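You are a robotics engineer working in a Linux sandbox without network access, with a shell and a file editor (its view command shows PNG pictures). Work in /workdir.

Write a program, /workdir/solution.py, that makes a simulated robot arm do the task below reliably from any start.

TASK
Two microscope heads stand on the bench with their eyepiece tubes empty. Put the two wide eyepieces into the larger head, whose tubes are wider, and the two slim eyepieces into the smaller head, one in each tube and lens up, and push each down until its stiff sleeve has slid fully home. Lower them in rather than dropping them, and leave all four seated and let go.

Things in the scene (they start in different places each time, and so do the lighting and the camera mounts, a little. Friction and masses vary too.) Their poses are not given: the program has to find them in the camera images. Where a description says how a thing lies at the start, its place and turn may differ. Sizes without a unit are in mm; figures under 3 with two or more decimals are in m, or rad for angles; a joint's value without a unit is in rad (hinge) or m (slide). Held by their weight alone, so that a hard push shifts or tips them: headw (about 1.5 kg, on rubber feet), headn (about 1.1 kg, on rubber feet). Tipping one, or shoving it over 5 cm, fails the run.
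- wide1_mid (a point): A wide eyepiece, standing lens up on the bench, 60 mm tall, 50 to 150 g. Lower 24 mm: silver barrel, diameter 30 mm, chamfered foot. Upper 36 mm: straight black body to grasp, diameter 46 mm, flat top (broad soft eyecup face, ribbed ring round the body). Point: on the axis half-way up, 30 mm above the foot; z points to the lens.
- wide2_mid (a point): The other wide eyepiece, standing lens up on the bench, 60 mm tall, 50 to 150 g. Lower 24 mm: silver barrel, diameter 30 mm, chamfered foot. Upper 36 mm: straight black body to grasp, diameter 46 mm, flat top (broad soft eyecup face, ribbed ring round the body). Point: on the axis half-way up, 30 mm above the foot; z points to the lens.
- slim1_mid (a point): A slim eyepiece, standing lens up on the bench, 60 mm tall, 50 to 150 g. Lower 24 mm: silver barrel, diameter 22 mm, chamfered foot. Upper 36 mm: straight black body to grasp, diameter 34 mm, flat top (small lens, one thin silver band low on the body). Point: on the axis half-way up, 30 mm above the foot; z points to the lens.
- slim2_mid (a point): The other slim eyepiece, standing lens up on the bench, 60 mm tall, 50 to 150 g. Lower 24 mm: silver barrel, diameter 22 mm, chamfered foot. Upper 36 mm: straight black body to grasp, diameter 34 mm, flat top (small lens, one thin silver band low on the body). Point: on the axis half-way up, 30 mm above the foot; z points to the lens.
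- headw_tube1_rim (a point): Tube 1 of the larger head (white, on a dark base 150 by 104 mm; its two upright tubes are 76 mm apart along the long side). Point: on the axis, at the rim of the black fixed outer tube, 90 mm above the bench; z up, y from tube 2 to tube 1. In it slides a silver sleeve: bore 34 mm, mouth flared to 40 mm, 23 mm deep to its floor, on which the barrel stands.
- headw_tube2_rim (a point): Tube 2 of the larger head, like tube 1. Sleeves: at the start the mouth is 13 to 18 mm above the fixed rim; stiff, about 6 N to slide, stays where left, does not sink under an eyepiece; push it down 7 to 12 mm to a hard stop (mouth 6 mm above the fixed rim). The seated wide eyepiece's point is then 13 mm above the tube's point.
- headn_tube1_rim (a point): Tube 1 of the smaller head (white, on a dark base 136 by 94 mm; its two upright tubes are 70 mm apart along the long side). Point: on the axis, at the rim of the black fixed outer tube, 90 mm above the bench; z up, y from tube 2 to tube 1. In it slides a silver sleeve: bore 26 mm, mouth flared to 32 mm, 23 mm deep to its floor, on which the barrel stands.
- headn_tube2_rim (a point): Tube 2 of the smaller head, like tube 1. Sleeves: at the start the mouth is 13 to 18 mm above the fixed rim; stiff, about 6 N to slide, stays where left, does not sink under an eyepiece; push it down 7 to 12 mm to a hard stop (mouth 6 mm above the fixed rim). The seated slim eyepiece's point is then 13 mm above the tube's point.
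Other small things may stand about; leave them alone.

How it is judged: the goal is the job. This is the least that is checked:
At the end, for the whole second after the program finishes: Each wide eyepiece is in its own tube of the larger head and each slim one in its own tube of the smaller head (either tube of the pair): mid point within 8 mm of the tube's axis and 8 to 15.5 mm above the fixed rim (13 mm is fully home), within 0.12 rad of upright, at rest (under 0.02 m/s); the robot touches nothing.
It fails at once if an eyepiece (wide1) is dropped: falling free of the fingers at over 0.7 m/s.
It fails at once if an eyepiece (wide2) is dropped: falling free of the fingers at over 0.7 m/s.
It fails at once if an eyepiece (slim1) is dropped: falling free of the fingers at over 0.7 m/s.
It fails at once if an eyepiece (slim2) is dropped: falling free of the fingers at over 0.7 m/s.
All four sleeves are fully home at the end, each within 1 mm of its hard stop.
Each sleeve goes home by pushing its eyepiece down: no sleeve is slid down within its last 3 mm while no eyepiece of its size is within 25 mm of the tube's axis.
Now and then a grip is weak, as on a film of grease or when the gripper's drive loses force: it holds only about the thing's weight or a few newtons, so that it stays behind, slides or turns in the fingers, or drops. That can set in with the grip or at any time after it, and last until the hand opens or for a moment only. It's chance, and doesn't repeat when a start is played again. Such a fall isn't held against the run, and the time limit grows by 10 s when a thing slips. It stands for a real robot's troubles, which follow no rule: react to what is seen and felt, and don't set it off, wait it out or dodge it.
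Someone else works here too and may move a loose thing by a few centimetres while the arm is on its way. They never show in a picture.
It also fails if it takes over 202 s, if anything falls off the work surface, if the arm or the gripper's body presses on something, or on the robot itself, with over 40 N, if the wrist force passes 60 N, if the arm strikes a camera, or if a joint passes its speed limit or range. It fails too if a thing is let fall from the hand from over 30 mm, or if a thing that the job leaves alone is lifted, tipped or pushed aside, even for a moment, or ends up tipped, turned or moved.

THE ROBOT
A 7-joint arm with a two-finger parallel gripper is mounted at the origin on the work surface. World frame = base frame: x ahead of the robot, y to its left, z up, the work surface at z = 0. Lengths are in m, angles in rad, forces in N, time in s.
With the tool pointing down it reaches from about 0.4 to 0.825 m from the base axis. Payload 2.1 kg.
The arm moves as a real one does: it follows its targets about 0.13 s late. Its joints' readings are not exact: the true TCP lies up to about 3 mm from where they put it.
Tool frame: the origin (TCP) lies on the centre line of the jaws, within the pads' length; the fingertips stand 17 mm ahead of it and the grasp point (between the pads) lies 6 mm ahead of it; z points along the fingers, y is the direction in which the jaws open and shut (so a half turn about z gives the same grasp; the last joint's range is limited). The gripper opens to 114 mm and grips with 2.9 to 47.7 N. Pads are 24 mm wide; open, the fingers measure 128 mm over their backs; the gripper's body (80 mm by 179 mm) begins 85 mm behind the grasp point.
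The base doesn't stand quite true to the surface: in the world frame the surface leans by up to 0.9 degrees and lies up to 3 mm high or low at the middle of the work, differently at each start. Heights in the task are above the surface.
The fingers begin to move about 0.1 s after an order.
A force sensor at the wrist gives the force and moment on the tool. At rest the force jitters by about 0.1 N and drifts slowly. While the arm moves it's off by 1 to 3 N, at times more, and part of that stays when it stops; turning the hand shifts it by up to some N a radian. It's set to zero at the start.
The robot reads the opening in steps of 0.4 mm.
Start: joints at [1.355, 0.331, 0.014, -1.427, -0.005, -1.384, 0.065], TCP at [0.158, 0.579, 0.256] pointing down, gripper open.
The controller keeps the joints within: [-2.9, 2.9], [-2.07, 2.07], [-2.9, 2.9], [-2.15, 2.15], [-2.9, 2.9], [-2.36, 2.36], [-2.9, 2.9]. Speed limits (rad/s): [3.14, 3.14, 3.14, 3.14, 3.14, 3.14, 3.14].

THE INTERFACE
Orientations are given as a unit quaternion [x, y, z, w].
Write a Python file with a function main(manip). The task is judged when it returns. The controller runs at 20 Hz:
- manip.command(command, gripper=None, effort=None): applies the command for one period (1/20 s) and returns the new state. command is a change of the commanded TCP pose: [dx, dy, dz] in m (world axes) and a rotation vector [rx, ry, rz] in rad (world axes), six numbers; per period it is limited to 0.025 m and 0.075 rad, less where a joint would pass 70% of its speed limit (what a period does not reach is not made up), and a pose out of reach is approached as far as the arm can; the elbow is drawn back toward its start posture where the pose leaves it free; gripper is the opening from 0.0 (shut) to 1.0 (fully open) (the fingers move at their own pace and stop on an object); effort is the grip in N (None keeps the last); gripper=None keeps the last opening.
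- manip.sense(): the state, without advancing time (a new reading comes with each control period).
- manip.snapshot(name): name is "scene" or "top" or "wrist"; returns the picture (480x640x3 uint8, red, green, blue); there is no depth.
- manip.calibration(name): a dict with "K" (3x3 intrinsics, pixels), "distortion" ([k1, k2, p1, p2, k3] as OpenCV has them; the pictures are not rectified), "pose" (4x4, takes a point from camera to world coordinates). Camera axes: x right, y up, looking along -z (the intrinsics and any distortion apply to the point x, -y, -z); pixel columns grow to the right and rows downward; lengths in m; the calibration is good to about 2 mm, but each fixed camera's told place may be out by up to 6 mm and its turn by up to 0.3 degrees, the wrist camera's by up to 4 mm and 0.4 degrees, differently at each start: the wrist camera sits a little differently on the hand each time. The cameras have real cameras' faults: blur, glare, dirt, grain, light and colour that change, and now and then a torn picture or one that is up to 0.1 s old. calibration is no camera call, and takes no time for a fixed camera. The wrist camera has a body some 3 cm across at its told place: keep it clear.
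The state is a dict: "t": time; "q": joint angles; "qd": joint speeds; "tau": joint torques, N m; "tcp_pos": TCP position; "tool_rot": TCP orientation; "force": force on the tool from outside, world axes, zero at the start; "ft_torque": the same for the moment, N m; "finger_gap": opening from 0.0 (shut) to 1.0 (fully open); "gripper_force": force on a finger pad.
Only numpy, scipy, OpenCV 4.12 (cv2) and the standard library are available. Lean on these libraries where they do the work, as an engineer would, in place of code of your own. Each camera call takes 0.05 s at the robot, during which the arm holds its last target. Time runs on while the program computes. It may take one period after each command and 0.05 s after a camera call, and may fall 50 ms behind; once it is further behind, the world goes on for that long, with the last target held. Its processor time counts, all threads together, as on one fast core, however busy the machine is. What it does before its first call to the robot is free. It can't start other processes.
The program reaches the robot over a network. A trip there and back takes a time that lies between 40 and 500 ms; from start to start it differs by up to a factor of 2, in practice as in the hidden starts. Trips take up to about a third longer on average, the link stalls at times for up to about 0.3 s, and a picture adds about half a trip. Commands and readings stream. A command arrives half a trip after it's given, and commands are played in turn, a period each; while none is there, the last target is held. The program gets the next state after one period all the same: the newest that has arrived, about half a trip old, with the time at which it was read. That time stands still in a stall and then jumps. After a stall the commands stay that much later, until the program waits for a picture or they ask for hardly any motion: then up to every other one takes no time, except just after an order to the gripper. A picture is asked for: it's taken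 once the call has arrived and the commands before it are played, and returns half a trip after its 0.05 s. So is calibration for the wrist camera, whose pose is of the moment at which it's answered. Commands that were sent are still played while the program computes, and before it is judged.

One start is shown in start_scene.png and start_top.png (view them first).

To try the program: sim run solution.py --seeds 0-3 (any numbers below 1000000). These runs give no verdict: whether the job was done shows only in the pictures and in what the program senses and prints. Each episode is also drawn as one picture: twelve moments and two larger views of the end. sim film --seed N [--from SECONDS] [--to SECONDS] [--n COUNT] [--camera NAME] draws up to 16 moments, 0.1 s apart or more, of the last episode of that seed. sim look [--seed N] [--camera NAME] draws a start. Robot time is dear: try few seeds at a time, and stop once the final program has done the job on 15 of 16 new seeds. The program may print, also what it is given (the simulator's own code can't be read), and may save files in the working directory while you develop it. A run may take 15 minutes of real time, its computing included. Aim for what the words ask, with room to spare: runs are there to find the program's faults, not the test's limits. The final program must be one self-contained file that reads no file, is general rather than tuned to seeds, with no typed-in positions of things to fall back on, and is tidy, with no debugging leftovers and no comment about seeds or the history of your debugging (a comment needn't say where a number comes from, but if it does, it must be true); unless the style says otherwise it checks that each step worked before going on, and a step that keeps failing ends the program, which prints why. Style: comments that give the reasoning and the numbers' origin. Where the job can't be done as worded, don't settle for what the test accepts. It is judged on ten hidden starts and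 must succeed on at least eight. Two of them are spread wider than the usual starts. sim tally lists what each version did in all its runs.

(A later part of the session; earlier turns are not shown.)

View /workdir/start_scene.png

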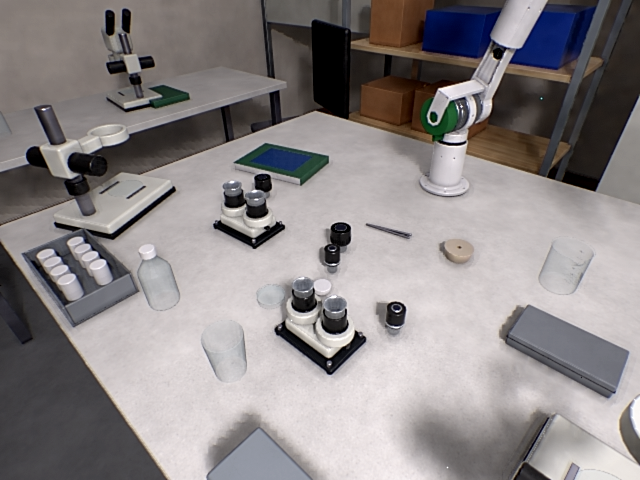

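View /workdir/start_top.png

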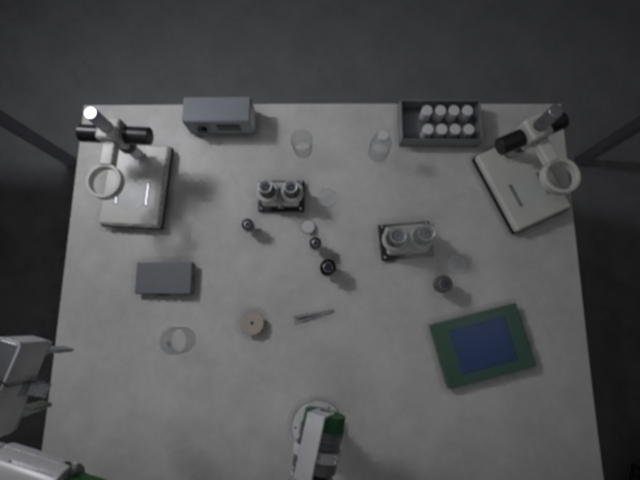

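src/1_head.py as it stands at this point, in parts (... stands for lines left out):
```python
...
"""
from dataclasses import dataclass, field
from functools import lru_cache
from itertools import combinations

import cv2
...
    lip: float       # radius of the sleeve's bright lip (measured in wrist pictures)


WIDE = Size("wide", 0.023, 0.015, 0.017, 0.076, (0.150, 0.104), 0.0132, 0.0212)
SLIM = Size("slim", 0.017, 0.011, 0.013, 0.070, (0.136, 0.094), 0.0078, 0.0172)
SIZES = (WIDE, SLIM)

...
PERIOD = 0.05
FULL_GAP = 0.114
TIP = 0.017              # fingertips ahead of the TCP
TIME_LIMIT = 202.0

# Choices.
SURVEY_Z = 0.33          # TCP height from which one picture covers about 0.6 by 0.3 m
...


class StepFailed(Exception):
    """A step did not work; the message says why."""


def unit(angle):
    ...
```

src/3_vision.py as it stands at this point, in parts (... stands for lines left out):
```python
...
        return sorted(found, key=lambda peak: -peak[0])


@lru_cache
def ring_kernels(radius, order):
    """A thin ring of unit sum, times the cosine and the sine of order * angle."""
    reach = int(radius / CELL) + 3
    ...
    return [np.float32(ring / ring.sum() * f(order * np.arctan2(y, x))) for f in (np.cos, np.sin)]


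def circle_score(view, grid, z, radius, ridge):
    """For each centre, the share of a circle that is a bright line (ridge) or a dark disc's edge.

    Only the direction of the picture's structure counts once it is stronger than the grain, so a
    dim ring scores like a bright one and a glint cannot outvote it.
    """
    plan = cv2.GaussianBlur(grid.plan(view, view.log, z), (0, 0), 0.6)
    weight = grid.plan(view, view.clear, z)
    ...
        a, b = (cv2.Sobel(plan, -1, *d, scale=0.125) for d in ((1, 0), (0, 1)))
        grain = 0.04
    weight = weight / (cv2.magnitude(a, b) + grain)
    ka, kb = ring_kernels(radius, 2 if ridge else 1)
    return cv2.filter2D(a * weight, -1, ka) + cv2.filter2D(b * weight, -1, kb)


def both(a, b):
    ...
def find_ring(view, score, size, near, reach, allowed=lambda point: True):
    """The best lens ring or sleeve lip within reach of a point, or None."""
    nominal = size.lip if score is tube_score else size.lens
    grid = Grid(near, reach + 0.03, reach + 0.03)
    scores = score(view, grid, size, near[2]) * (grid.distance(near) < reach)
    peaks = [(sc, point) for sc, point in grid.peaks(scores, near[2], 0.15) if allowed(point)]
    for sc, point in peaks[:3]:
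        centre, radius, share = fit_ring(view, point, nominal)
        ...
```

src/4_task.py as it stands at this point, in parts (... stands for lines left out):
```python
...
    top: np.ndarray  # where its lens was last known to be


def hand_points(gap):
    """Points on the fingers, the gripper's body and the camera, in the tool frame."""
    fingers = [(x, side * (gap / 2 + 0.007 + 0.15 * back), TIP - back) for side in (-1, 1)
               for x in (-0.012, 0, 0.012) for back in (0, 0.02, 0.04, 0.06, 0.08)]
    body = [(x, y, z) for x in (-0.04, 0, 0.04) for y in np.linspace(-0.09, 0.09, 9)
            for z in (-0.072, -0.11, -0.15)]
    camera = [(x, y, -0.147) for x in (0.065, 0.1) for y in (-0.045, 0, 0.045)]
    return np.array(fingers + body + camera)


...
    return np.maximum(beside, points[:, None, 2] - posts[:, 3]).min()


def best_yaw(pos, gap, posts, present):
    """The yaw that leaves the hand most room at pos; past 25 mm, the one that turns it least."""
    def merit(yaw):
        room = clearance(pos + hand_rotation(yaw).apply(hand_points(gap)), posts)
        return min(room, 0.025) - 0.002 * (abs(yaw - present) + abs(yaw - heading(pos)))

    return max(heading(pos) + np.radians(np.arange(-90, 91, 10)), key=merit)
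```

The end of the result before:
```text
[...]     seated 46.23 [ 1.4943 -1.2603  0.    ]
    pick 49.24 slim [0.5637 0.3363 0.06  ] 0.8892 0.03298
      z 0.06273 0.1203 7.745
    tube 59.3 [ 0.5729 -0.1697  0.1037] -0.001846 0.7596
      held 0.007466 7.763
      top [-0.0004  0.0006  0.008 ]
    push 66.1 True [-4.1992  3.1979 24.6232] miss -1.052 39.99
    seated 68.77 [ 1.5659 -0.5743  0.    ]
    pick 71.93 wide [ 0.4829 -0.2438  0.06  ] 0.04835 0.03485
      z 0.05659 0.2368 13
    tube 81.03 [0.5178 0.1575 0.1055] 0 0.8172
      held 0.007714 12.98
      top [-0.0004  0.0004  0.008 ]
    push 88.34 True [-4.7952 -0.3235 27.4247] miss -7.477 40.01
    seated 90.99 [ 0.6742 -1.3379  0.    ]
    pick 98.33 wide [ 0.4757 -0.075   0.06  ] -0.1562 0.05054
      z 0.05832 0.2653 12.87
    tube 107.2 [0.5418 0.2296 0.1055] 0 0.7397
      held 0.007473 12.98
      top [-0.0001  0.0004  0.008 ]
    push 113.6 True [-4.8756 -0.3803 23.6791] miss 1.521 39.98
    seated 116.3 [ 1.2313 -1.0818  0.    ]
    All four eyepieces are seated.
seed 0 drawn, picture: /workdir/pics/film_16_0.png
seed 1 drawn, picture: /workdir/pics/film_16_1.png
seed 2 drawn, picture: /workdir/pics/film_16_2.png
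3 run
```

```bash
cd /workdir; python3 plot.py 260586 83.5 89.6 4; grep -B4 -h '^tube' d/l_267748.txt | head -12
```

View /workdir/pics/film_16_2.png

```text
83.54 cz 165.4 [517.9 157.1 165.4] [ 0.1  0.4 -1.4] 45.7 32.1 
83.71 cz 162.6 [518.7 157.4 163.8] [-0.4  0.3 -1.5] 45.7 32.1 
83.94 cz 159.8 [519.8 157.8 161.5] [ 0.3 -0.3 -1. ] 45.7 32.1 
84.13 cz 157.0 [518.9 157.4 158. ] [ 0.1 -0.  -1.4] 45.7 32.1 
84.33 cz 154.2 [518.4 157.3 154.9] [-0.1 -0.2 -1.3] 45.7 32.1 
84.53 cz 151.4 [518.3 157.2 152. ] [-0.2 -0.4 -1.6] 45.7 32.1 
84.74 cz 148.6 [518.2 157.2 148.9] [-0.3 -0.3 -1.9] 45.7 32.1 
84.94 cz 146.8 [518.2 157.2 146.1] [-0.  -0.2 -2. ] 45.7 32.1 
85.13 cz 144.8 [518.2 157.2 143.4] [ 0.2 -0.2 -1.3] 45.7 32.1 
85.34 cz 142.8 [518.2 157.2 141.2] [-0.5  0.1 -1.5] 45.7 32.1 
85.54 cz 140.8 [518.2 157.2 139.2] [-0.6 -0.3 -0.7] 45.7 32.1 
85.72 cz 138.8 [518.2 157.2 137.4] [-0.3  0.3 -1.5] 45.7 32.1 
85.94 cz 136.8 [518.2 157.2 135.2] [ 0.3 -0.5 -1.8] 45.7 32.1 
86.13 cz 134.8 [518.1 156.9 134.7] [-0.4 -0.   3.1] 45.7 32.1 
86.34 cz 132.8 [518.2 157.  131.9] [0.6 0.  3.4] 45.7 32.1 
86.54 cz 130.8 [518.3 157.1 129.4] [ 0.1 -0.7  3.5] 45.7 32.1 
86.74 cz 128.8 [518.4 157.2 127.3] [-0.3 -0.5  3.1] 45.7 32.1 
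86.93 cz 126.8 [518.4 157.2 125.7] [0.1 0.1 4.3] 45.7 40.0 
87.12 cz 124.8 [518.4 157.3 123.7] [0.1 0.1 4.7] 45.7 40.0 
87.33 cz 122.8 [518.4 157.3 121.5] [-0.1 -0.1  4.3] 45.7 40.0 
87.52 cz 120.8 [518.4 157.3 119.6] [-0.2 -0.2  4.4] 45.7 40.0 
87.72 cz 118.8 [518.4 157.3 117.9] [-0.6 -0.3  6.9] 45.7 40.0 
87.95 cz 116.8 [518.4 157.3 117.8] [-1.3 -0.  14.1] 45.7 40.0 
88.13 cz 116.8 [518.5 157.4 117.6] [-3.  -0.4 19.7] 45.7 40.0 
88.34 cz 116.8 [519.  157.4 117.5] [-4.9 -0.5 26. ] 45.7 40.0 
88.53 cz 124.8 [519.  157.4 117.5] [-5.3 -0.5 27.3] 45.7 40.0 
88.73 cz 124.8 [519.  157.4 117.5] [-5.2 -0.4 27.5] 45.7 40.0 
88.91 cz 124.8 [518.9 157.3 117.7] [-1.8 -0.4 15.6] 45.7 40.0 
89.13 cz 124.8 [518.8 157.3 117.8] [-0.3  0.1 10. ] 45.7 40.0 
89.33 cz 124.8 [517.8 157.2 116.7] [-0.3 -0.   0.1] 57.8 0.0 
89.54 cz 130.7 [517.9 157.  116.7] [ 0.  -0.2 -0.2] 62.0 0.0 
     tube_score 0.752 [0.5    0.2707 0.1055] 17.39 0.875
     tube_score 0.7261 [0.5    0.2708 0.1055] 17.39 0.8281
     tube_score 0.7171 [0.4969 0.2006 0.1055] 17.71 0.5
     tube_score 0.3499 [0.4933 0.2137 0.1055] 16.42 0.4688
tube 34.07 [0.5    0.2708 0.1055] 0 1.023
--
     tube_score 0.6834 [ 0.6683 -0.1619  0.1055] 20.96 0.8906
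     tube_score 0.6639 [ 0.6693 -0.1614  0.1055] 20.88 0.8906
     tube_score 0.6777 [ 0.6691 -0.1613  0.1055] 20.88 0.8906
     tube_score 0.6769 [ 0.6418 -0.089   0.1055] 20.71 0.5938
tube 56.87 [ 0.6691 -0.1613  0.1055] 0 -0.7524
--
```

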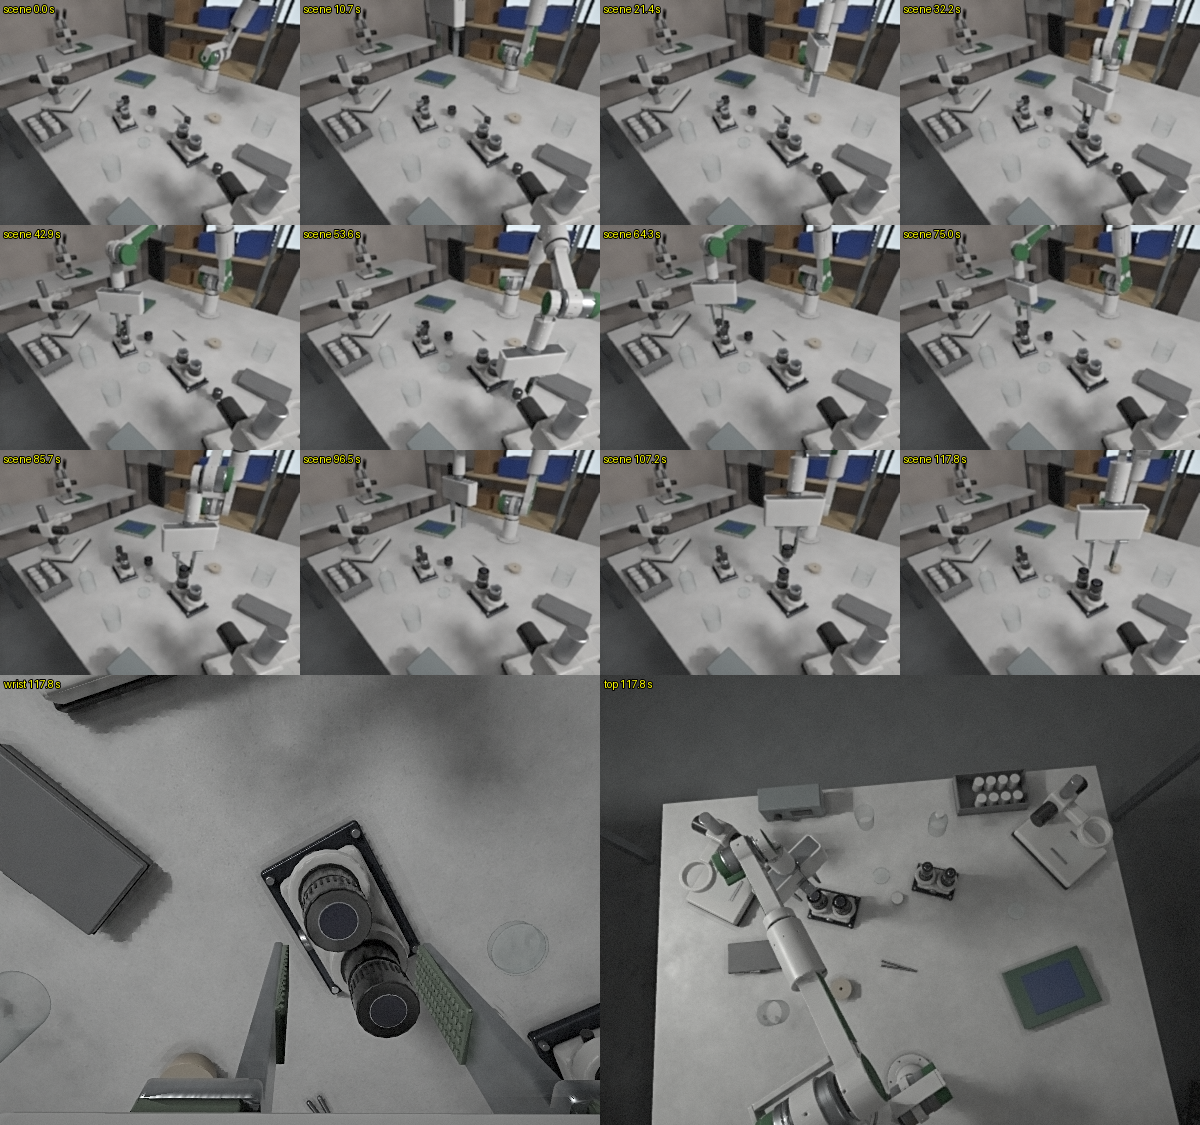

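```bash
cd /workdir; cat > c.py <<'E'
from off import *
F=Fake('260586'); S=[l[0] for l in F.log[::20]]
def fk(q,v):
    R=Rotation.from_euler('ZYZ',q[:3]); p=UP*v[0]+R.apply([v[4],0,v[1]]); R=R*Rotation.from_euler('YZ',[-q[3],q[4]]); p=p+R.apply([v[5],0,v[2]]); R=R*Rotation.from_euler('YZ',[-q[5],q[6]]); return p+R.apply([0,0,v[3]])
f=least_squares(lambda v:np.concatenate([fk(s['q'],np.r_[v,0,0])-s['tcp_pos'] for s in S]),[.3,.4,.4,.3]);print(f.x,abs(f.fun).max())
E
python3 c.py; for t in 270240 267748 260586; do grep -h -e '^push' -e 'tube_score' -e '^  z' d/l_$t.txt | awk '/tube_score/{if($NF>.75)printf "%s ",$(NF-1)} /^  z/{printf "z %s | ",$2} /push/{print "miss",$(NF-1)}'; done
cat > inj.py <<'E'

def _run(self):
    self.survey(); self.calibrate()
    for k,piece in enumerate(list(self.loose)):
        arm=self.arm; self.pick(piece); n=[0]; st=arm.step
        def step(*a,**kw):
            n[0]+=1
            if n[0]==(1,8,12,5)[k]: kw['gripper']=.6
            st(*a,**kw)
        arm.step=step; arm.move(arm.target+[-.02,-.2*np.sign(arm.target[1]),0]); arm.step=st
        self.view_from_above(piece.top); arm.picture()
Job.run=_run
E
cat src/*.py inj.py harness.py > t.py; sim run t.py --seeds 6 | grep -v -e ^....head -e '  z'
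```

```text
[2.7906 0.4723 0.4483 2.8982] 0.05153632042189682
z 0.06614 | 21.49 21.6 21.58 miss 5.745
z 0.06578 | 21.55 21.58 miss 4.586
z 0.06329 | 17.53 17.54 miss 3.29
z 0.06038 | 17.51 17.54 miss 2.331
z 0.06148 | 17.39 17.39 miss -0.2107
z 0.0614 | 20.96 20.88 20.88 miss -1.977
z 0.05982 | 20.91 20.89 20.87 miss -1.549
z 0.06027 | 17.14 17.15 miss 0.1006
z 0.05977 | 17.05 17.03 17.03 17.22 miss -0.6228
z 0.06273 | 17.06 17.07 17.18 miss -1.052
z 0.05659 | 20.9 20.88 miss -7.477
z 0.05832 | miss 1.521
seed 6: ran (61.25 s, 3.65 s of it while the program computed)
  peaks (forces smoothed over 0.04 s; joint_speed as a share of its limit): {'wrist_N': 6.68, 'joint_speed': 0.52}
  printed:
    tag 302668
    wide [(0.88, array([0.549, 0.348])), (0.81, array([ 0.53 , -0.067])), (0.44, array([ 0.451, -0.201])), (0.42, array([0.49 , 0.029]))]
    slim [(0.85, array([0.483, 0.028])), (0.84, array([ 0.446, -0.198]))]
    cal 23.21 [0.077 0.354]
    pick 26.01 wide [0.5527 0.344  0.06  ] -1.006 0.0658
    pick 39.61 wide [ 0.5306 -0.0689  0.06  ] -0.1257 0.0436
    Stopped: a slim eyepiece is not standing where it was.
seed 6 drawn, picture: /workdir/pics/film_17_6.png
1 run
```

```bash
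cd /workdir; python3 mont.py 302668 30 70; sed -i 's/\[-q\[3\],q\[4\]\]/[s1*q[3],q[4]]/; s/\[-q\[5\],q\[6\]\]/[s2*q[5],q[6]]/; s/^f=least/for s1,s2 in((1,1),(1,-1),(-1,1),(-1,-1)): f=least/; s/np.r_\[v,0,0\]/np.r_[v[:3],.3,v[3:]]/; s/\[.3,.4,.4,.3\]/[.3,.4,.4,0,0]/' c.py; python3 c.py
```

View /workdir/m1.jpg

View /workdir/pics/film_17_6.png

```text
[-0.417   0.9725  0.3523  0.7859  0.07  ] 0.09752972943630211
[-0.4204  0.9668  0.2546  0.6858 -0.4815] 0.10364611651337952
[0.1055 0.4988 0.3413 0.0805 0.504 ] 0.05521679315440534
[ 0.1865  0.473   0.4534 -0.0068 -0.0059] 0.041223469333502016
```

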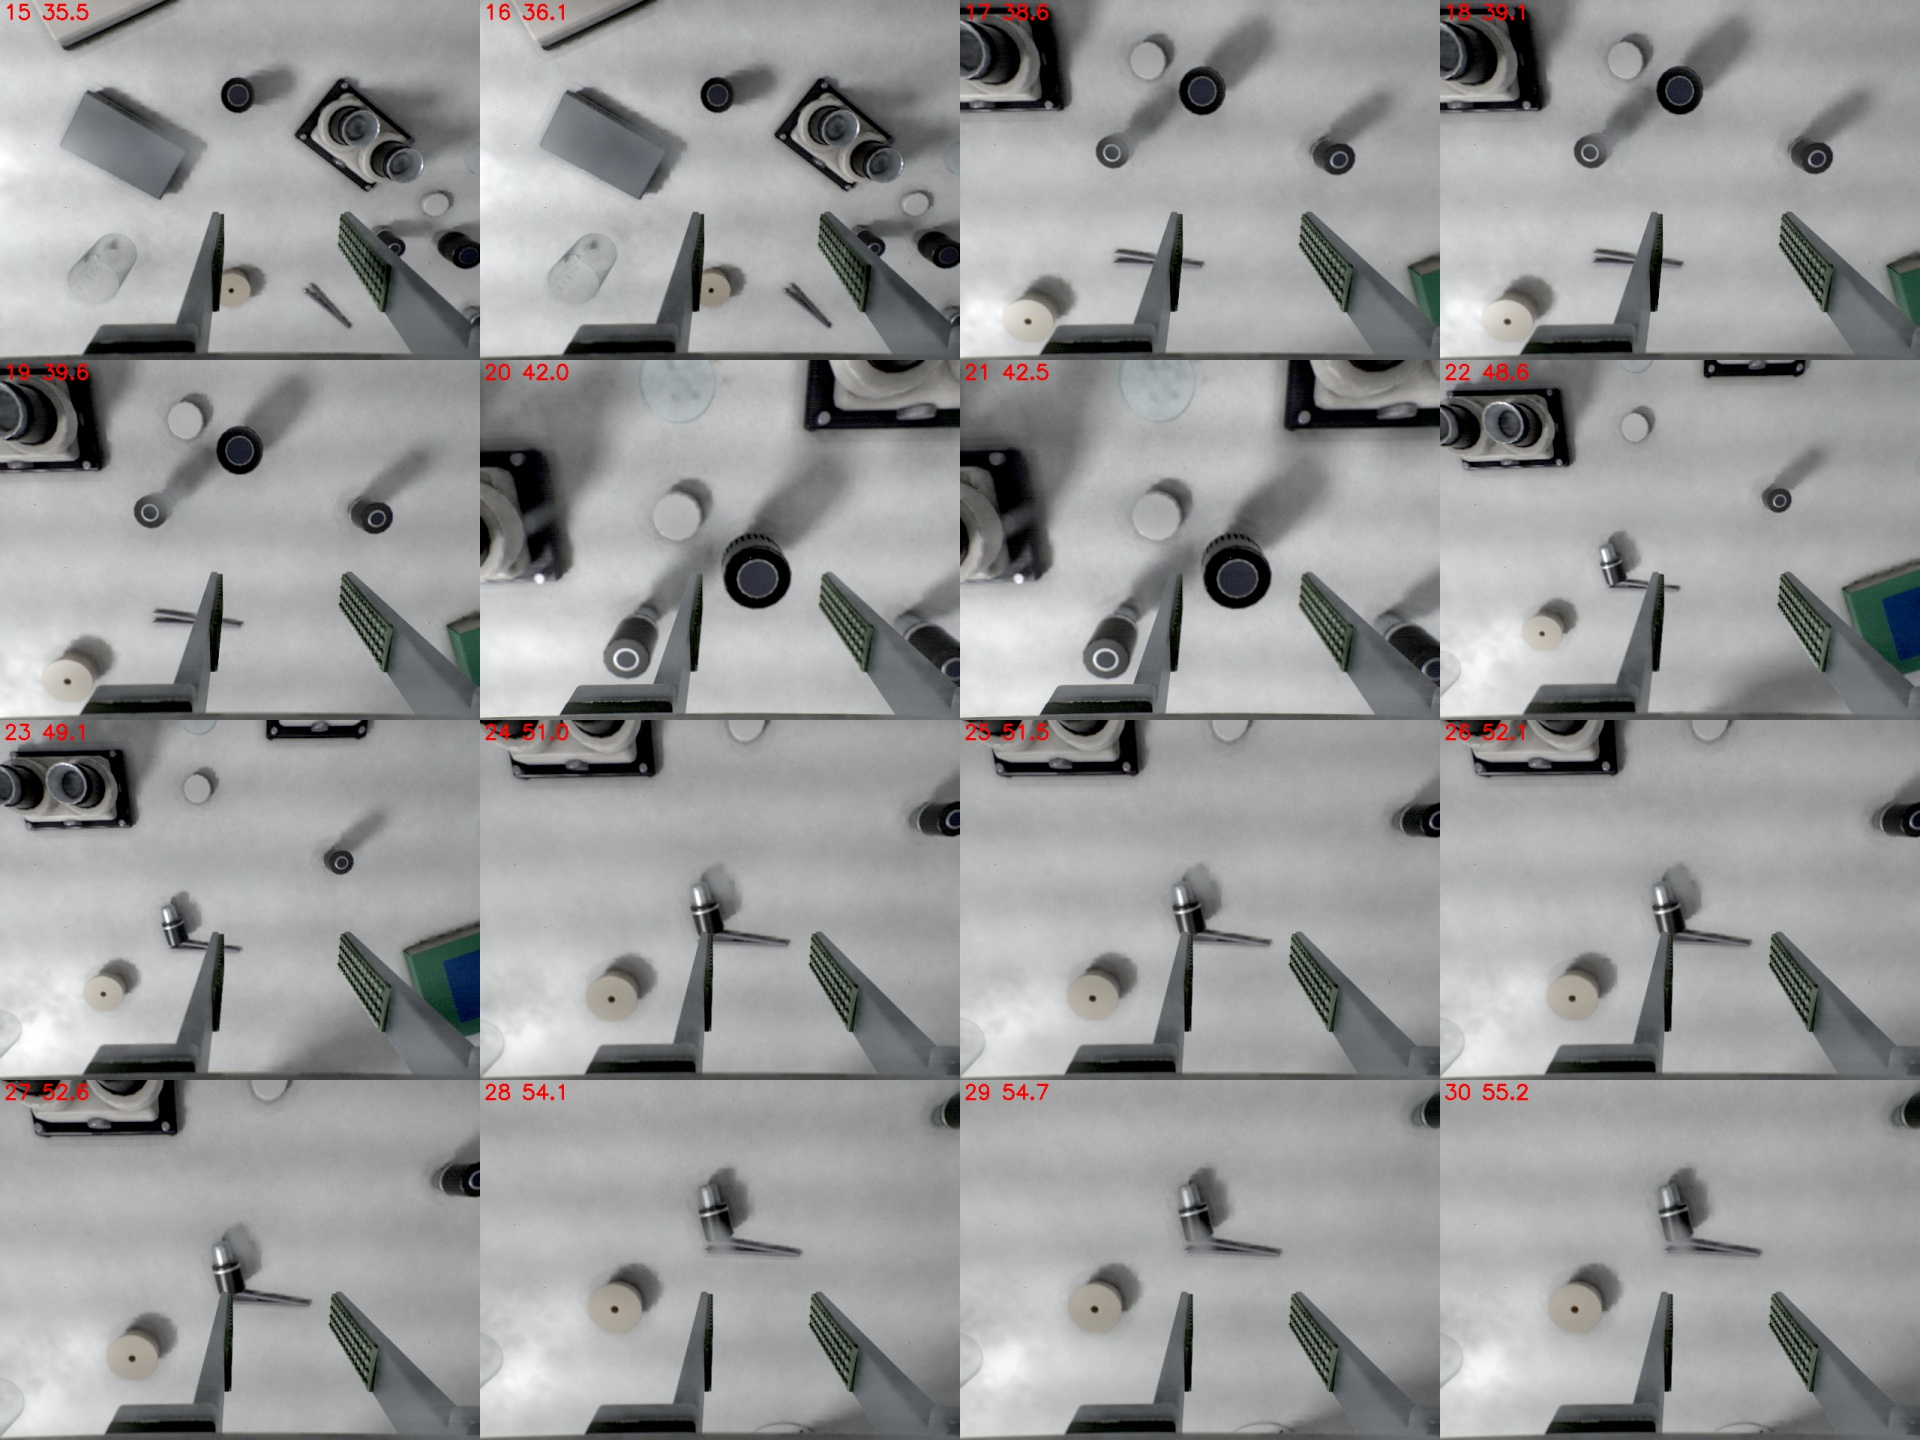

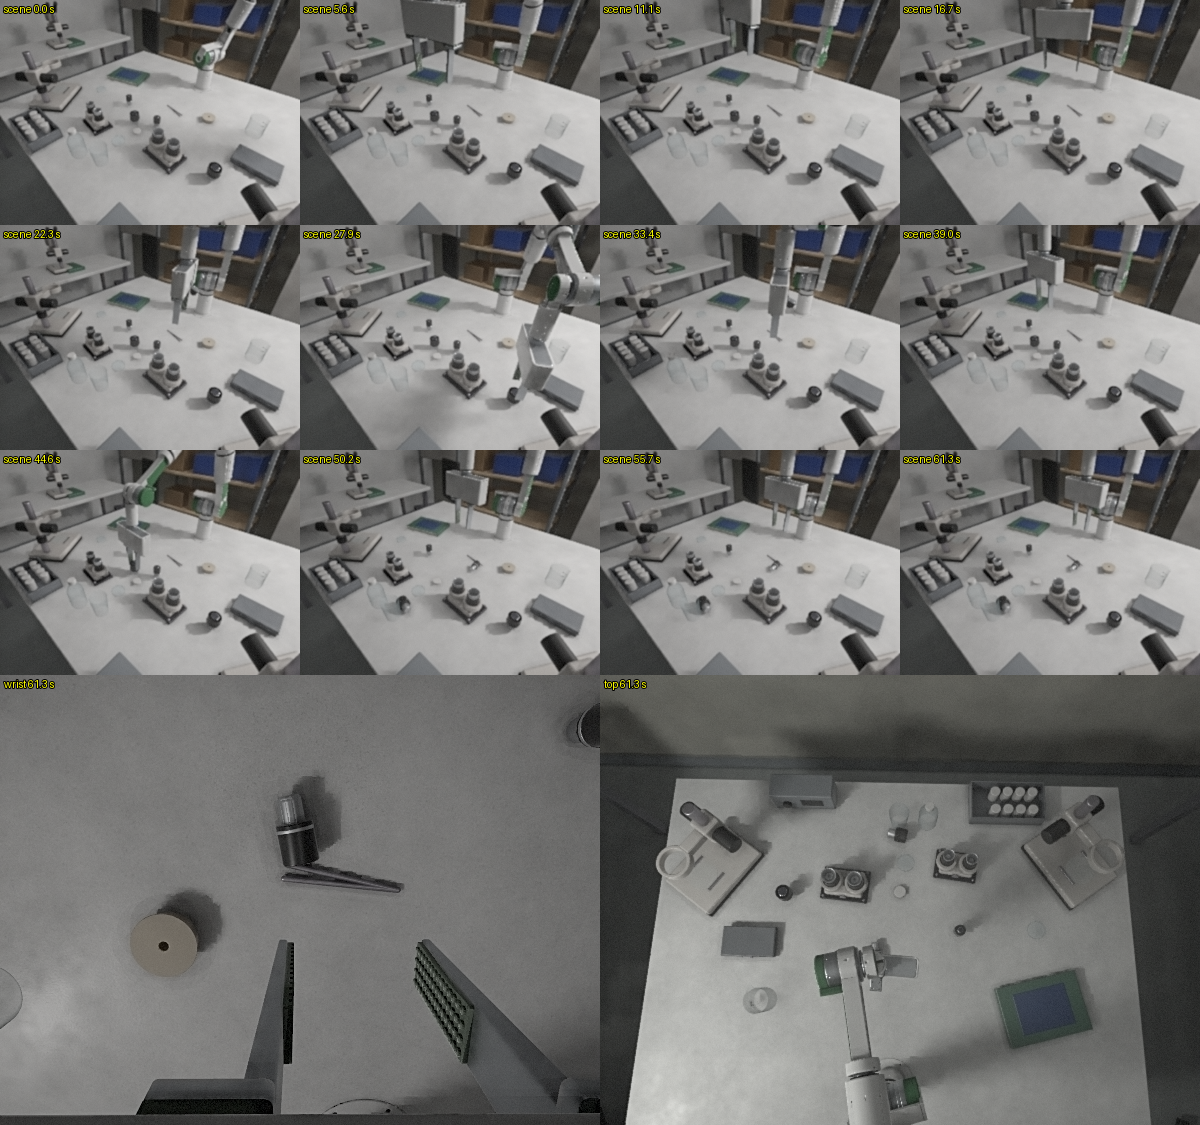

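```bash
cd /workdir; python3 - <<'E'
def edit(f,*pairs):
    s=open(f).read()
    for a,b in pairs:
        assert s.count(a)==1,(f,a); s=s.replace(a,b)
    open(f,'w').write(s)
edit('src/1_head.py',('0.0132, 0.0212','0.0130, 0.0211'),('0.0078, 0.0172','0.00785, 0.01725'),('TIME_LIMIT = 202.0\n',''),
 ('import combinations','import combinations, product'))
edit('src/2_arm.py',('''        self.target, self.target_rot = pos, rot
''','''        self.target, self.target_rot = pos, rot
        if self.holding:
            self.last_held = self.pos
'''),('''        self.K = np''','''        self.last_held = None  # where the TCP was when the fingers last held something
        self.K = np'''),('''["gripper_force"])
''','''["gripper_force"])
    holding = property(lambda self: self.squeeze > 0.5 and self.gap > 0.015)
'''),('self.squeeze > 0.8 * GRIP','self.squeeze > 0.9 * GRIP'),
('''    def rise(self, z, **pace):
        self.move(at_height(self.target, max(z, self.target[2])), **pace)
''','''    def arrive(self, pos, yaw, lean):
        """A checked move, for leaning poses, on the way to which the controller may hold back."""
        for _ in range(3):
            self.move(pos, yaw, lean, speed=0.25, spin=0.8)
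            self.hold(0.8)
            askew = (self.rot * self.target_rot.inv()).magnitude()
            self.resync()
            if np.linalg.norm(self.pos - pos) < 0.003 and askew < 0.02:
                return
        raise StepFailed("the arm cannot reach a leaning pose")

    def rise(self):
        self.move(at_height(self.target, max(TRAVEL_Z, self.target[2])))
'''),('speed=0.4, accel=1.4','speed=0.4, spin=1.35'),('accel / length','1.4 / length'),('1.35 / turn','spin / turn'),
('''        self.move(self.pos + 0.001 * UP)
        self.hold(0.2)
''','''        self.move(self.pos + 0.0015 * UP)
        self.hold(0.1)
'''))
edit('src/3_vision.py',('grid.peaks(scores, near[2], 0.15)','grid.peaks(scores, near[2], least)'),
('''    grid = Grid(near, reach + 0.03, reach + 0.03)
''','''    # A lens in the hand's shadow is faint, but there it is sought only within a few mm.
    least = 0.15 if score is lens_score else 0.4
    grid = Grid(near, reach + 0.03, reach + 0.03)
'''),('''def circle_score(view, grid, z, radius, ridge):
    """For each centre, the share of a circle that is a bright line (ridge) or a dark disc's edge.

    Only the direction of the picture's structure counts once it is stronger than the grain, so a
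    dim ring scores like a bright one and a glint cannot outvote it.
''','''def directions(view, grid, z, ridge):
    """In plan, the unit normals of edges or (at twice their angle) of bright lines.

    Only direction counts once the structure is stronger than the grain, so a dim ring scores like
    a bright one and a glint cannot outvote it.
'''),('''    ka, kb = ring_kernels(radius, 2 if ridge else 1)
    return cv2.filter2D(a * weight, -1, ka) + cv2.filter2D(b * weight, -1, kb)
''','''    return a * weight, b * weight


def circle_score(view, grid, z, radius, ridge):
    """For each centre, the share of a circle that is a bright line (ridge) or a dark disc's edge."""
    pairs = zip(directions(view, grid, z, ridge), ring_kernels(radius, 2 if ridge else 1))
    return sum(cv2.filter2D(part, -1, kernel) for part, kernel in pairs)
'''))
open('src/3_vision.py','a').write('''def blob_score(view, grid, size, z):
    """How much darker than its surroundings a patch as big as an eyepiece is, however it lies."""
    plan = grid.plan(view, view.log, z)
    inner, outer = (2 * int(k * size.body / CELL) + 1 for k in (0.7, 2.0))
    clear = grid.plan(view, view.clear, z)
    around = cv2.blur(plan * clear, (outer, outer)) / (cv2.blur(clear, (outer, outer)) + 1e-6)
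    return (around - cv2.blur(plan, (inner, inner))) * (cv2.blur(clear, (inner, inner)) > 0.99)


@lru_cache
def side_outline(size, degrees):
    """The outward normals round an eyepiece seen from the side, centred on its body."""
    y, x = np.mgrid[-48:49, -48:49] * CELL
    cos, sin, _ = unit(np.radians(degrees))
    along, across = x * cos + y * sin, abs(y * cos - x * sin)
    outside = np.minimum(
        np.maximum(abs(along) - BODY_LENGTH / 2, across - size.body),
        np.maximum(abs(along + (HEIGHT - BODY_LENGTH) / 2) - HEIGHT / 2, across - size.barrel))
    dy, dx = np.gradient(np.tanh(outside / CELL))
    return np.float32(np.dstack([dx, dy]) / np.hypot(dx, dy).sum())


def find_lying(view, size, near):
    """(middle of the body, heading of the lens) of an eyepiece on its side, or None."""
    grid = Grid(near, 0.075, 0.075)
    normals = np.dstack(directions(view, grid, size.body, False))
    found = []
    for degrees in range(0, 360, 4):
        outline = side_outline(size, degrees)
        _, score, _, corner = cv2.minMaxLoc(cv2.matchTemplate(normals, outline, cv2.TM_CCORR))
        found.append((score, degrees, np.array(corner) + len(outline) // 2))
    score, degrees, cell = max(found)
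    dbg('lying',size.name,score,degrees,grid.origin + CELL * cell)
    if score < 0.42:
        return None
    return at_height(grid.origin + CELL * cell, size.body), np.radians(degrees)


''')
edit('src/4_task.py',('''def best_yaw(''','''def room(pos, yaw, gap, posts, lean=0.0):
    """The hand's clearance in a pose."""
    return clearance(pos + hand_rotation(yaw, lean).apply(hand_points(gap)), posts)


def best_yaw('''),('''        room = clearance(pos + hand_rotation(yaw).apply(hand_points(gap)), posts)
        return min(room, 0.025) - 0.002 * (abs(yaw - present) + abs(yaw - heading(pos)))
''','''        turn = abs(yaw - present) + abs(yaw - heading(pos))
        return min(room(pos, yaw, gap, posts), 0.025) - 0.002 * turn
'''),('''def hand_points''','''@lru_cache
def hand_points'''),("the gripper's body and the camera","the gripper's body, the camera and the wrist"),
('''    return np.array(fingers + body + camera)''','''    wrist = list(product((-0.05, 0.05), (-0.05, 0, 0.05), (-0.19, -0.23, -0.27, -0.31)))
    return np.array(fingers + body + camera + wrist)'''))
open('src/4_task.py','a').write('''def can_lean(pos, yaw, lean):
    """Whether a leaning hand keeps the wrist in reach and its bulk 30 mm above the bench."""
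    rot = hand_rotation(yaw, lean)
    points = hand_points(0.0)
    bulk = pos + rot.apply(points[points[:, 2] < -0.07])
    wrist = pos + rot.apply([0, 0, -0.3])  # about where the wrist joint is
    return (0.38 < np.hypot(*wrist[:2]) < 0.8 and bulk[:, 2].min() > 0.03
            and abs(wrap(yaw - heading(wrist))) < 2.3)


''')
s=open('src/6_job.py').read()
a,b=s.index('    def pick('),s.index('def main(')
s=s[:a]+'''    def pick(self, piece):
        arm, size = self.arm, piece.size
        gap = 2 * size.body + APPROACH
        arm.jaws(gap)
        for _ in range(4):
            yaw = best_yaw(piece.top - GRIP_DEPTH * UP, gap, self.posts(piece), arm.yaw)
            self.sight(piece, yaw)
            grasp, posts = piece.top - GRIP_DEPTH * UP, self.posts(piece)
            most = room(grasp, best_yaw(grasp, gap, posts, yaw), gap, posts)
            dbg('pick',arm.time,size.name,piece.top,yaw,room(grasp, yaw, gap, posts))
            if room(grasp, yaw, gap, posts) < min(most, 0.018) - 0.005:
                continue  # something was moved, and another yaw is now better
            # A last look with the fingertips 20 mm above it shows whether it is still there. The
            # line of sight is now slanted, and so gives the height of the top as well.
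            arm.move(at_height(piece.top, TRAVEL_Z - 0.04))
            arm.move(at_height(piece.top, HEIGHT + TIP + 0.02))
            ring = steady_ring(arm, lens_score, size, piece.top, 0.01)
            z = ring.height_over(piece.top) if ring else np.inf
            dbg('  z',z,ring and apart(ring.at(z), piece.top)*1e3,ring and ring.radius_at(z)*1e3)
            if abs(z - HEIGHT) < 0.016 and apart(ring.at(z), piece.top) < 0.004:
                piece.top = ring.at(z)
                arm.move(at_height(piece.top, arm.target[2]))
                self.reach_and_grip(size, z - GRIP_DEPTH)
                arm.rise()
                self.check_held(piece)
                return
            arm.rise()
        raise StepFailed(f"a {size.name} eyepiece could not be pinned down")

    def reach_and_grip(self, size, z):
        """At 35 mm/s a finger that lands on something stops, despite the delay, under 50 N."""
        if self.arm.lower(z, 0.035, 6.0, self.arm.force):
            raise StepFailed("the fingers met something on the way down")
        self.arm.hold(0.1)
        self.arm.grip(2 * size.body)

    def check_held(self, piece):
        if self.arm.gap < 2 * piece.size.body - 0.004:
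            raise StepFailed(f"a {piece.size.name} eyepiece slipped out of the fingers")

    def held_top(self, size, view, slides):
        """From the TCP to the held eyepiece's top, trying these slides upward; None if unseen."""
        arm = self.arm
        for slide in slides:
            ring = find_ring(view, lens_score, size, arm.pos + (GRIP_DEPTH + slide) * UP, 0.005)
            if ring is None:
                continue
            # Seen aslant, sliding by 5 mm looks like sitting 2.5 mm off centre, which is more
            # than a grasp leaves. The ring's size tells a slide from a turn in the fingers.
            z = ring.height_over(arm.pos)
            dbg('    ','held',z-arm.pos[2],ring.radius_at(z)*1e3)
            if abs(z - arm.pos[2] - GRIP_DEPTH) < 0.005:
                z = arm.pos[2] + GRIP_DEPTH
            if abs(ring.radius_at(z) / size.lens - 1) < 0.06:
                return ring.at(z) - arm.pos
        return None

    def camera_over_tube(self, head, tube):
        """With the hand already turned to keep its fingers clear of the other tube."""
        mouth = head.mouths[tube]
        posts = [post for post in self.posts() if apart(post[:2], mouth[:2]) > 0.001]
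        yaw = best_yaw(at_height(mouth, SEATED_TOP - GRIP_DEPTH), 2 * head.size.body + RELEASE,
                       posts, self.arm.yaw)
        self.arm.camera_over(mouth, yaw, TRAVEL_Z)

    def sight_tube(self, head, tube):
        """Measure an empty tube from straight above, and return the view."""
        size = head.size
        for _ in range(2):
            self.camera_over_tube(head, tube)
            ring = steady_ring(self.arm, tube_score, size, head.mouths[tube], 0.015)
            if ring:
                # The lip's size gives its distance, to about 3 mm.
                camera_z = ring.view.centre[2]
                z = camera_z - (camera_z - ring.centre[2]) * size.lip / ring.radius
                head.mouths[tube], head.level = ring.at(z), z - MOUTH_START
                dbg('  tube',self.arm.time,head.mouths[tube],self.arm.yaw)
                return ring.view
            self.refind(head)
        raise StepFailed(f"no empty tube is seen on the {size.name} head")

    def refind(self, head):
        """Find a head again, in case it was moved."""
        view = self.view_from_above(head.middle)
        mouths = find_head([view], Grid(head.middle, 0.15, 0.15), head.size, any(head.filled))
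        if mouths:
            same_order = (mouths[0] - mouths[1]) @ head.axes()[0] > 0
            head.mouths = mouths if same_order else mouths[::-1]

    def enter(self, piece, head, tube):
        """Lower the held barrel most of the way into a sleeve; return the force's zero."""
        arm = self.arm
        for _ in range(3):
            view = self.sight_tube(head, tube)
            self.check_held(piece)
            top = self.held_top(piece.size, view, (0.0, -0.008, -0.016, -0.022))
            dbg('  top',top)
            if top is None:
                continue
            # With the TCP at `entry` the foot is level with the mouth.
            entry = head.mouths[tube] + HEIGHT * UP - top
            arm.move(at_height(entry, TRAVEL_Z - 0.01))
            arm.move(entry + 0.01 * UP)
            zero = arm.hold(0.8)
            self.check_held(piece)
            # A foot on the lip would slide the sleeve at about 6 N, so stop short of that force.
            # Past the first 10 mm the barrel is in the bore, and a force is only rubbing.
            blocked = arm.lower(entry[2] - 0.016, 0.014, 3.5, zero, comply=True)
            if blocked: dbg('  blocked',arm.pos-entry,arm.force-zero)
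            if not blocked or arm.pos[2] < entry[2] - 0.01:
                return zero
            arm.rise()
        raise StepFailed(f"a {piece.size.name} eyepiece does not line up with its tube")

    def push_home(self, head, zero):
        """Push until the sleeve's hard stop is felt through a firm grip, and let go."""
        arm, size = self.arm, head.size
        home = head.level + SEATED_TOP - GRIP_DEPTH
        floor = home - 0.004  # any deeper, and fingers that slide could reach the sleeve
        for _ in range(5):
            # The target ends about 6 mm below the stop, as the arm gives. At 10 mm/s half a second
            # of delay adds 13 N, which leaves the force at half of what the wrist may take.
            stopped = False
            while not stopped and arm.pos[2] > floor and arm.target[2] > floor - 0.015:
                stopped = arm.lower(arm.target[2] - 0.002, 0.01, HOME_FORCE, zero, comply=True)
            pressed = (arm.hold(0.4) - zero)[2] > HOME_FORCE
            dbg('  push',arm.time,stopped,arm.force-zero,'miss',(arm.pos[2]-home)*1e3,arm.squeeze)
            arm.relax()
            top = self.held_top(size, arm.picture(), (0.0, 0.008, -0.008, 0.016, -0.016))
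            dbg('  top',top)
            firm = arm.holding and top is not None and top[2] < GRIP_DEPTH + 0.005
            if firm and not pressed:
                floor -= 0.005  # the bench is lower here than it looked
                continue
            z = home + 0.004 if top is None else arm.pos[2] + top[2] - GRIP_DEPTH
            arm.open(2 * size.body + RELEASE)
            if firm and z < home + 0.009:
                head.level += z - home
                return
            # It slid in the fingers, or it jams. It stands safely in the sleeve: grip it afresh.
            arm.move(at_height(arm.target, max(z, arm.target[2])))
            zero = arm.hold(0.6)
            self.reach_and_grip(size, z)
        raise StepFailed(f"a {size.name} sleeve does not reach its stop")

    def check_seated(self, head, tube):
        """See that the eyepiece stayed down in its tube when the hand left."""
        arm = self.arm
        top = at_height(head.mouths[tube], head.level + SEATED_TOP)
        arm.rise()
        arm.hold(0.3)
        for _ in range(3):
            ring = find_ring(arm.picture(), lens_score, head.size, top, 0.008)
            dbg('  seated',arm.time,ring and (ring.centre-top)*1e3)
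            if ring and apart(ring.centre, top) < 0.006:
                return
        raise StepFailed(f"a {head.size.name} eyepiece is not seen seated in its tube")

    # Recovery.

    def set_down(self, size, z):
        """Lower the held eyepiece until the bench is felt, near the TCP height z, and let go."""
        arm = self.arm
        zero = arm.hold(0.6)
        arm.lower(z - 0.02, 0.015, 4.0, zero)
        arm.hold(0.3)
        dbg('  setdown',arm.pos[2]-z,arm.force-zero)
        arm.relax()
        arm.open(2 * size.body + APPROACH)

    def back_off(self, piece):
        """After a failure: put back anything still held, and get the hand clear."""
        arm = self.arm
        arm.rise()
        if arm.holding:
            grasp = piece.top - GRIP_DEPTH * UP
            yaw = best_yaw(grasp, 2 * piece.size.body + APPROACH, self.posts(piece), arm.yaw)
            arm.move(at_height(grasp, TRAVEL_Z), yaw, 0.0)
            arm.move(grasp + 0.03 * UP)  # it may hang 25 mm low
            self.set_down(piece.size, grasp[2])
            arm.rise()
        arm.jaws(FULL_GAP)

    def regrip_in_tube(self, head, tube):
        """If an eyepiece stands in the tube, grip it there and return the force's zero."""
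        arm, size = self.arm, head.size
        self.camera_over_tube(head, tube)
        top = at_height(head.mouths[tube], head.level + SEATED_TOP + 0.005)
        ring = steady_ring(arm, eyepiece_score, size, top, 0.005)
        if ring is None:
            return None
        arm.jaws(2 * size.body + RELEASE)
        arm.move(ring.centre + (TIP + 0.025) * UP)
        slanted = steady_ring(arm, lens_score, size, ring.centre, 0.008)
        if slanted is None:
            arm.rise()
            return None
        zero = arm.hold(0.25)
        self.reach_and_grip(size, slanted.height_over(ring.centre) - GRIP_DEPTH)
        return zero

    def search(self, piece, near):
        """Find a lost eyepiece, nearest views first, and leave it standing at piece.top."""
        arm, size = self.arm, piece.size
        stations = [reach * unit(bearing) for reach, bearing in STATIONS + MORE_STATIONS]
        tried = []
        for station in [near] + sorted(stations, key=lambda point: apart(point, near)):
            view = self.view_from_above(station)
            grid = Grid(station, 0.25, 0.3)
            for _, top in grid.peaks(eyepiece_score(view, grid, size, HEIGHT), HEIGHT, STANDING):
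                if self.unclaimed(top, piece):
                    piece.top = top
                    return
            # On its side it is a dark patch, and one that the survey did not show.
            before = fuse(self.views, grid, blob_score, size, size.body)
            for top in self.first_places:
                before[grid.distance(top) < 0.05] = 0
            new = blob_score(view, grid, size, size.body) - before
            for sc, patch in grid.peaks(new, size.body, 0.3)[:4]:
                if (self.unclaimed(patch, piece) and 0.33 < np.hypot(*patch[:2]) < 0.85
                        and all(apart(patch, old) > 0.03 for old in tried)):
                    dbg('patch',arm.time,sc,patch)
                    tried.append(patch)
                    arm.camera_over(patch, heading(patch), TRAVEL_Z)
                    arm.hold(0.8)
                    lying = find_lying(arm.picture(), size, patch)
                    if lying:
                        arm.resync()
                        self.stand_up(piece, *lying)
                        return
        raise JobFailed(f"a {size.name} eyepiece is lost: it neither stands nor lies in reach")

    def bare_spots(self):
        """Places in the middle of the reach, those where the survey showed least detail first."""
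        spots = np.array([reach * unit(bearing) for reach in np.arange(0.42, 0.63, 0.03)
                          for bearing in np.arange(-0.6, 0.61, 0.06)])
        lattice = np.arange(-0.04, 0.041, 0.002)
        patches = spots[:, None] + np.array(list(product(lattice, lattice, [0.0])))
        detail = np.full(len(spots), np.inf)
        for view in self.views:
            seen = view.sample(patches).reshape(len(spots), len(lattice), -1)
            detail = np.fmin(detail, np.hypot(*np.gradient(seen, axis=(1, 2))).max(axis=(1, 2)))
        dbg('detail',np.sort(detail)[::12])
        return [spots[i] for i in np.argsort(detail) if detail[i] < 2.5 * detail.min()]

    def plan_stand_up(self, piece, middle, lens):
        """(yaw, lean) for gripping a lying eyepiece, and (TCP, yaw, lean) for standing it.

        The hand cannot lie flat on the bench, so the quarter turn is shared: it grips leaning
        toward the lens end and lets go leaning the other way, roughly sideways to the arm, which
        keeps the wrist away from its straight, singular pose.
        """
        gap, posts, spots = 2 * piece.size.body + APPROACH, self.posts(piece), self.bare_spots()
        for share, side in product(np.radians([35, 45, 25, 55]), (1, -1)):
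            yaw, lean = heading(side * unit(lens)), side * share
            if not can_lean(middle, yaw, lean) or room(middle, yaw, gap, posts, lean) < 0.004:
                continue
            upright = lean - side * np.pi / 2
            for spot, bias in product(spots, (0.0, 0.4, -0.4)):
                place = at_height(spot, HEIGHT - BODY_LENGTH / 2)
                # Lean over the middle of the bench, where the survey has seen what stands.
                turn = heading(spot) + np.copysign(np.pi / 2, side * spot[1]) + bias
                if can_lean(place, turn, upright) and room(place, turn, gap, posts, upright) > 0.025:
                    return (yaw, lean), (place, turn, upright)
        raise JobFailed(f"there is no room to stand up a fallen {piece.size.name} eyepiece")

    def stand_up(self, piece, middle, lens):
        arm, size = self.arm, piece.size
        (yaw, lean), (place, turn, upright) = self.plan_stand_up(piece, middle, lens)
        dbg('standup',arm.time,middle,yaw,lean,place,turn,upright)
        # Holding back 8 mm keeps the fingertips off the bench under a slim body.
        back = np.array([0, 0, -0.008])
        level = np.mean([head.level for head in self.heads.values()])
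        grasp = middle + level * UP + hand_rotation(yaw, lean).apply(back)
        release = place + level * UP + hand_rotation(turn, upright).apply(back)
        arm.jaws(2 * size.body + APPROACH)
        arm.move(at_height(grasp, TRAVEL_Z), yaw, 0.0)
        arm.arrive(at_height(grasp, TRAVEL_Z - 0.04), yaw, lean)
        arm.move(grasp + 0.045 * UP, speed=0.2)
        arm.hold(0.5)
        self.reach_and_grip(size, grasp[2])
        arm.rise()
        piece.top = at_height(place, HEIGHT)
        arm.move(at_height(release, TRAVEL_Z), turn, 0.0)
        arm.arrive(at_height(release, TRAVEL_Z - 0.04), turn, upright)
        self.check_held(piece)
        arm.move(release + 0.02 * UP, speed=0.2)
        self.set_down(size, release[2])
        dbg('  q',arm.state['q'])
        arm.move(at_height(release, TRAVEL_Z), speed=0.2)
        arm.arrive(arm.target, turn, 0.0)

    # The whole.

    def fit(self, piece):
        """Seat one eyepiece, picking up after a failure from wherever the eyepiece then is."""
        arm, head = self.arm, self.heads[piece.size]
        tube = head.filled.index(False)
        arm.last_held = piece.top
        for attempt in range(4):
            try:
                zero = None
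                if attempt and apart(arm.last_held, head.mouths[tube]) < 0.04:
                    zero = self.regrip_in_tube(head, tube)
                if zero is None:
                    if attempt:
                        self.search(piece, arm.last_held)
                    self.pick(piece)
                    zero = self.enter(piece, head, tube)
                self.push_home(head, zero)
                self.check_seated(head, tube)
            except StepFailed as failure:
                print(f"At {arm.time:.0f} s: {failure}.")
                self.back_off(piece)
            else:
                head.filled[tube] = True
                self.loose.remove(piece)
                return
        raise JobFailed(f"four attempts with a {piece.size.name} eyepiece failed")

    def run(self):
        self.survey()
        self.calibrate()
        # Seated eyepieces reach up to the gripper's body, so those beside a tube go first.
        mouths = [mouth for head in self.heads.values() for mouth in head.mouths]
        for piece in sorted(self.loose, key=lambda e: apart(mouths, e.top).min()):
            self.fit(piece)


'''+s[b:]
open('src/6_job.py','w').write(s)
edit('src/6_job.py',('except StepFailed as failure:\n        print(f"Stopped','except (StepFailed, JobFailed) as failure:\n        print(f"Stopped'),
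('''        self.loose = []

''','''        self.loose = []
        self.views = []         # the survey's pictures
        self.first_places = []  # of the eyepieces in those

'''),('''        views = []
''','''        views = self.views
'''),('''len(self.loose) == 4:
''','''len(self.loose) == 4:
                self.first_places = [piece.top for piece in self.loose]
'''),('''                # Eyepieces scored 0.68 and more in trials, other round things under 0.55.
''',''),('HEIGHT, 0.57)','HEIGHT, STANDING)'),('''0.30, 0.54)
''','''0.30, 0.54)
STANDING = 0.55  # from there eyepieces scored about 0.7 to 0.9, other round things under 0.5
'''),('raise StepFailed(f"found only','raise JobFailed(f"found only'),('raise StepFailed("the wrist cam','raise JobFailed("the wrist cam'),
('''ring.view.centre) < 0.015:
''','''ring.view.centre) < 0.015:
                for other in self.loose:  # so may a neighbour that the fingers have to miss
                    if other is not piece and apart(other.top, piece.top) < 0.14:
                        seen = find_ring(ring.view, eyepiece_score, other.size, other.top, 0.05,
                                         lambda point: self.unclaimed(point, other))
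                        other.top = seen.centre if seen else other.top
'''))
edit('src/1_head.py',('''    """A step did not work; the message says why."""
''','''    """A step did not work, but another attempt may."""


class JobFailed(Exception):
    """Nothing is left to try."""
'''))
E
cat > edit.py <<'E'
def edit(f,*pairs):
    s=open(f).read()
    for a,b in pairs:
        assert s.count(a)==1,(f,a); s=s.replace(a,b)
    open(f,'w').write(s)
E
tail -22 d/l_302668.txt | cut -c1-90
cat > c.py <<'E'
from off import *
import time
F=Fake('302668'); V=[F.view(i) for i in range(6)]
for i in (22,24,28,30):
    v=F.view(i); g=Grid(v.centre,.25,.3)
    new=blob_score(v,g,SLIM,.017)-fuse(V,g,blob_score,SLIM,.017); P=g.peaks(new,.017,.15); print(i,P[:3])
    t=time.time()
    for s in SIZES: find_lying(v,s,P[0][1])
    print(time.time()-t)
v=F.view(17)
for s in SIZES: find_lying(v,s,v.centre)
E
python3 c.py
```

```text
     eyepiece_score 0.2456 [0.4103 0.0489 0.06  ] 7.486 0.6719
     eyepiece_score 0.3401 [0.3738 0.0441 0.06  ] 7.157 0.5156
     eyepiece_score 0.2654 [0.3957 0.0545 0.06  ] 7.585 0.4688
     eyepiece_score 0.2263 [0.4106 0.0491 0.06  ] 7.247 0.6562
     eyepiece_score 0.335 [0.3733 0.0455 0.06  ] 6.905 0.5156
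     eyepiece_score 0.2604 [0.3689 0.0315 0.06  ] 7.279 0.5
     eyepiece_score 0.2412 [0.388  0.0434 0.06  ] 7.99 0.4375
     eyepiece_score 0.3441 [0.3727 0.0444 0.06  ] 7.548 0.4375
     eyepiece_score 0.2591 [0.3688 0.0316 0.06  ] 7.616 0.375
     eyepiece_score 0.2464 [0.394  0.0409 0.06  ] 7.621 0.6719
     eyepiece_score 0.3599 [0.3731 0.0446 0.06  ] 7.186 0.4688
     eyepiece_score 0.2625 [0.3604 0.0426 0.06  ] 7.976 0.4375
     eyepiece_score 0.2518 [0.3695 0.0314 0.06  ] 7.71 0.4688
     eyepiece_score 0.3318 [0.3717 0.0524 0.06  ] 7.265 0.4844
     eyepiece_score 0.2874 [0.3689 0.031  0.06  ] 7.748 0.5312
     eyepiece_score 0.2588 [0.3608 0.042  0.06  ] 7.917 0.4219
     eyepiece_score 0.3375 [0.3725 0.0437 0.06  ] 8.583 0.4375
     eyepiece_score 0.2826 [0.3686 0.0312 0.06  ] 7.479 0.5938
     eyepiece_score 0.2358 [0.3938 0.0413 0.06  ] 7.216 0.5625
     eyepiece_score 0.3555 [0.3726 0.0448 0.06  ] 7.411 0.4531
     eyepiece_score 0.2662 [0.3685 0.0308 0.06  ] 7.833 0.4375
     eyepiece_score 0.2456 [0.3623 0.0438 0.06  ] 7.417 0.4688
22 [(1.113351821899414, array([0.3592, 0.0526, 0.017 ])), (1.0772793292999268, array([0.6002, 0.2166, 0.017 ])), (0.6742224097251892, array([0.5632, 0.1036, 0.017 ]))]
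lying wide 0.4704 204 [0.3792 0.0366]
lying slim 0.4792 176 [0.3492 0.0586]
0.5584526062011719
24 [(1.192823052406311, array([0.3656, 0.0483, 0.017 ])), (0.4847441017627716, array([0.2946, 0.1653, 0.017 ])), (0.44464266300201416, array([0.5846, 0.2423, 0.017 ]))]
lying wide 0.4007 344 [0.3856 0.0363]
lying slim 0.4368 208 [0.3736 0.0393]
0.5335206985473633
28 [(1.1516470909118652, array([0.3711, 0.0452, 0.017 ])), (0.4947534203529358, array([0.2931, 0.1632, 0.017 ])), (0.435332715511322, array([ 0.4501, -0.1978,  0.017 ]))]
lying wide 0.5428 212 [0.3781 0.0302]
lying slim 0.5489 212 [0.3751 0.0342]
0.5358915328979492
30 [(1.0836353302001953, array([0.3711, 0.0451, 0.017 ])), (0.5665258169174194, array([0.4041, 0.0431, 0.017 ])), (0.5458241701126099, array([ 0.4511, -0.1979,  0.017 ]))]
lying wide 0.5357 212 [0.3781 0.0301]
lying slim 0.5345 212 [0.3751 0.0341]
0.5267453193664551
lying wide 0.5335 272 [ 0.5297 -0.0729]
lying slim 0.4224 264 [ 0.5217 -0.0759]
```

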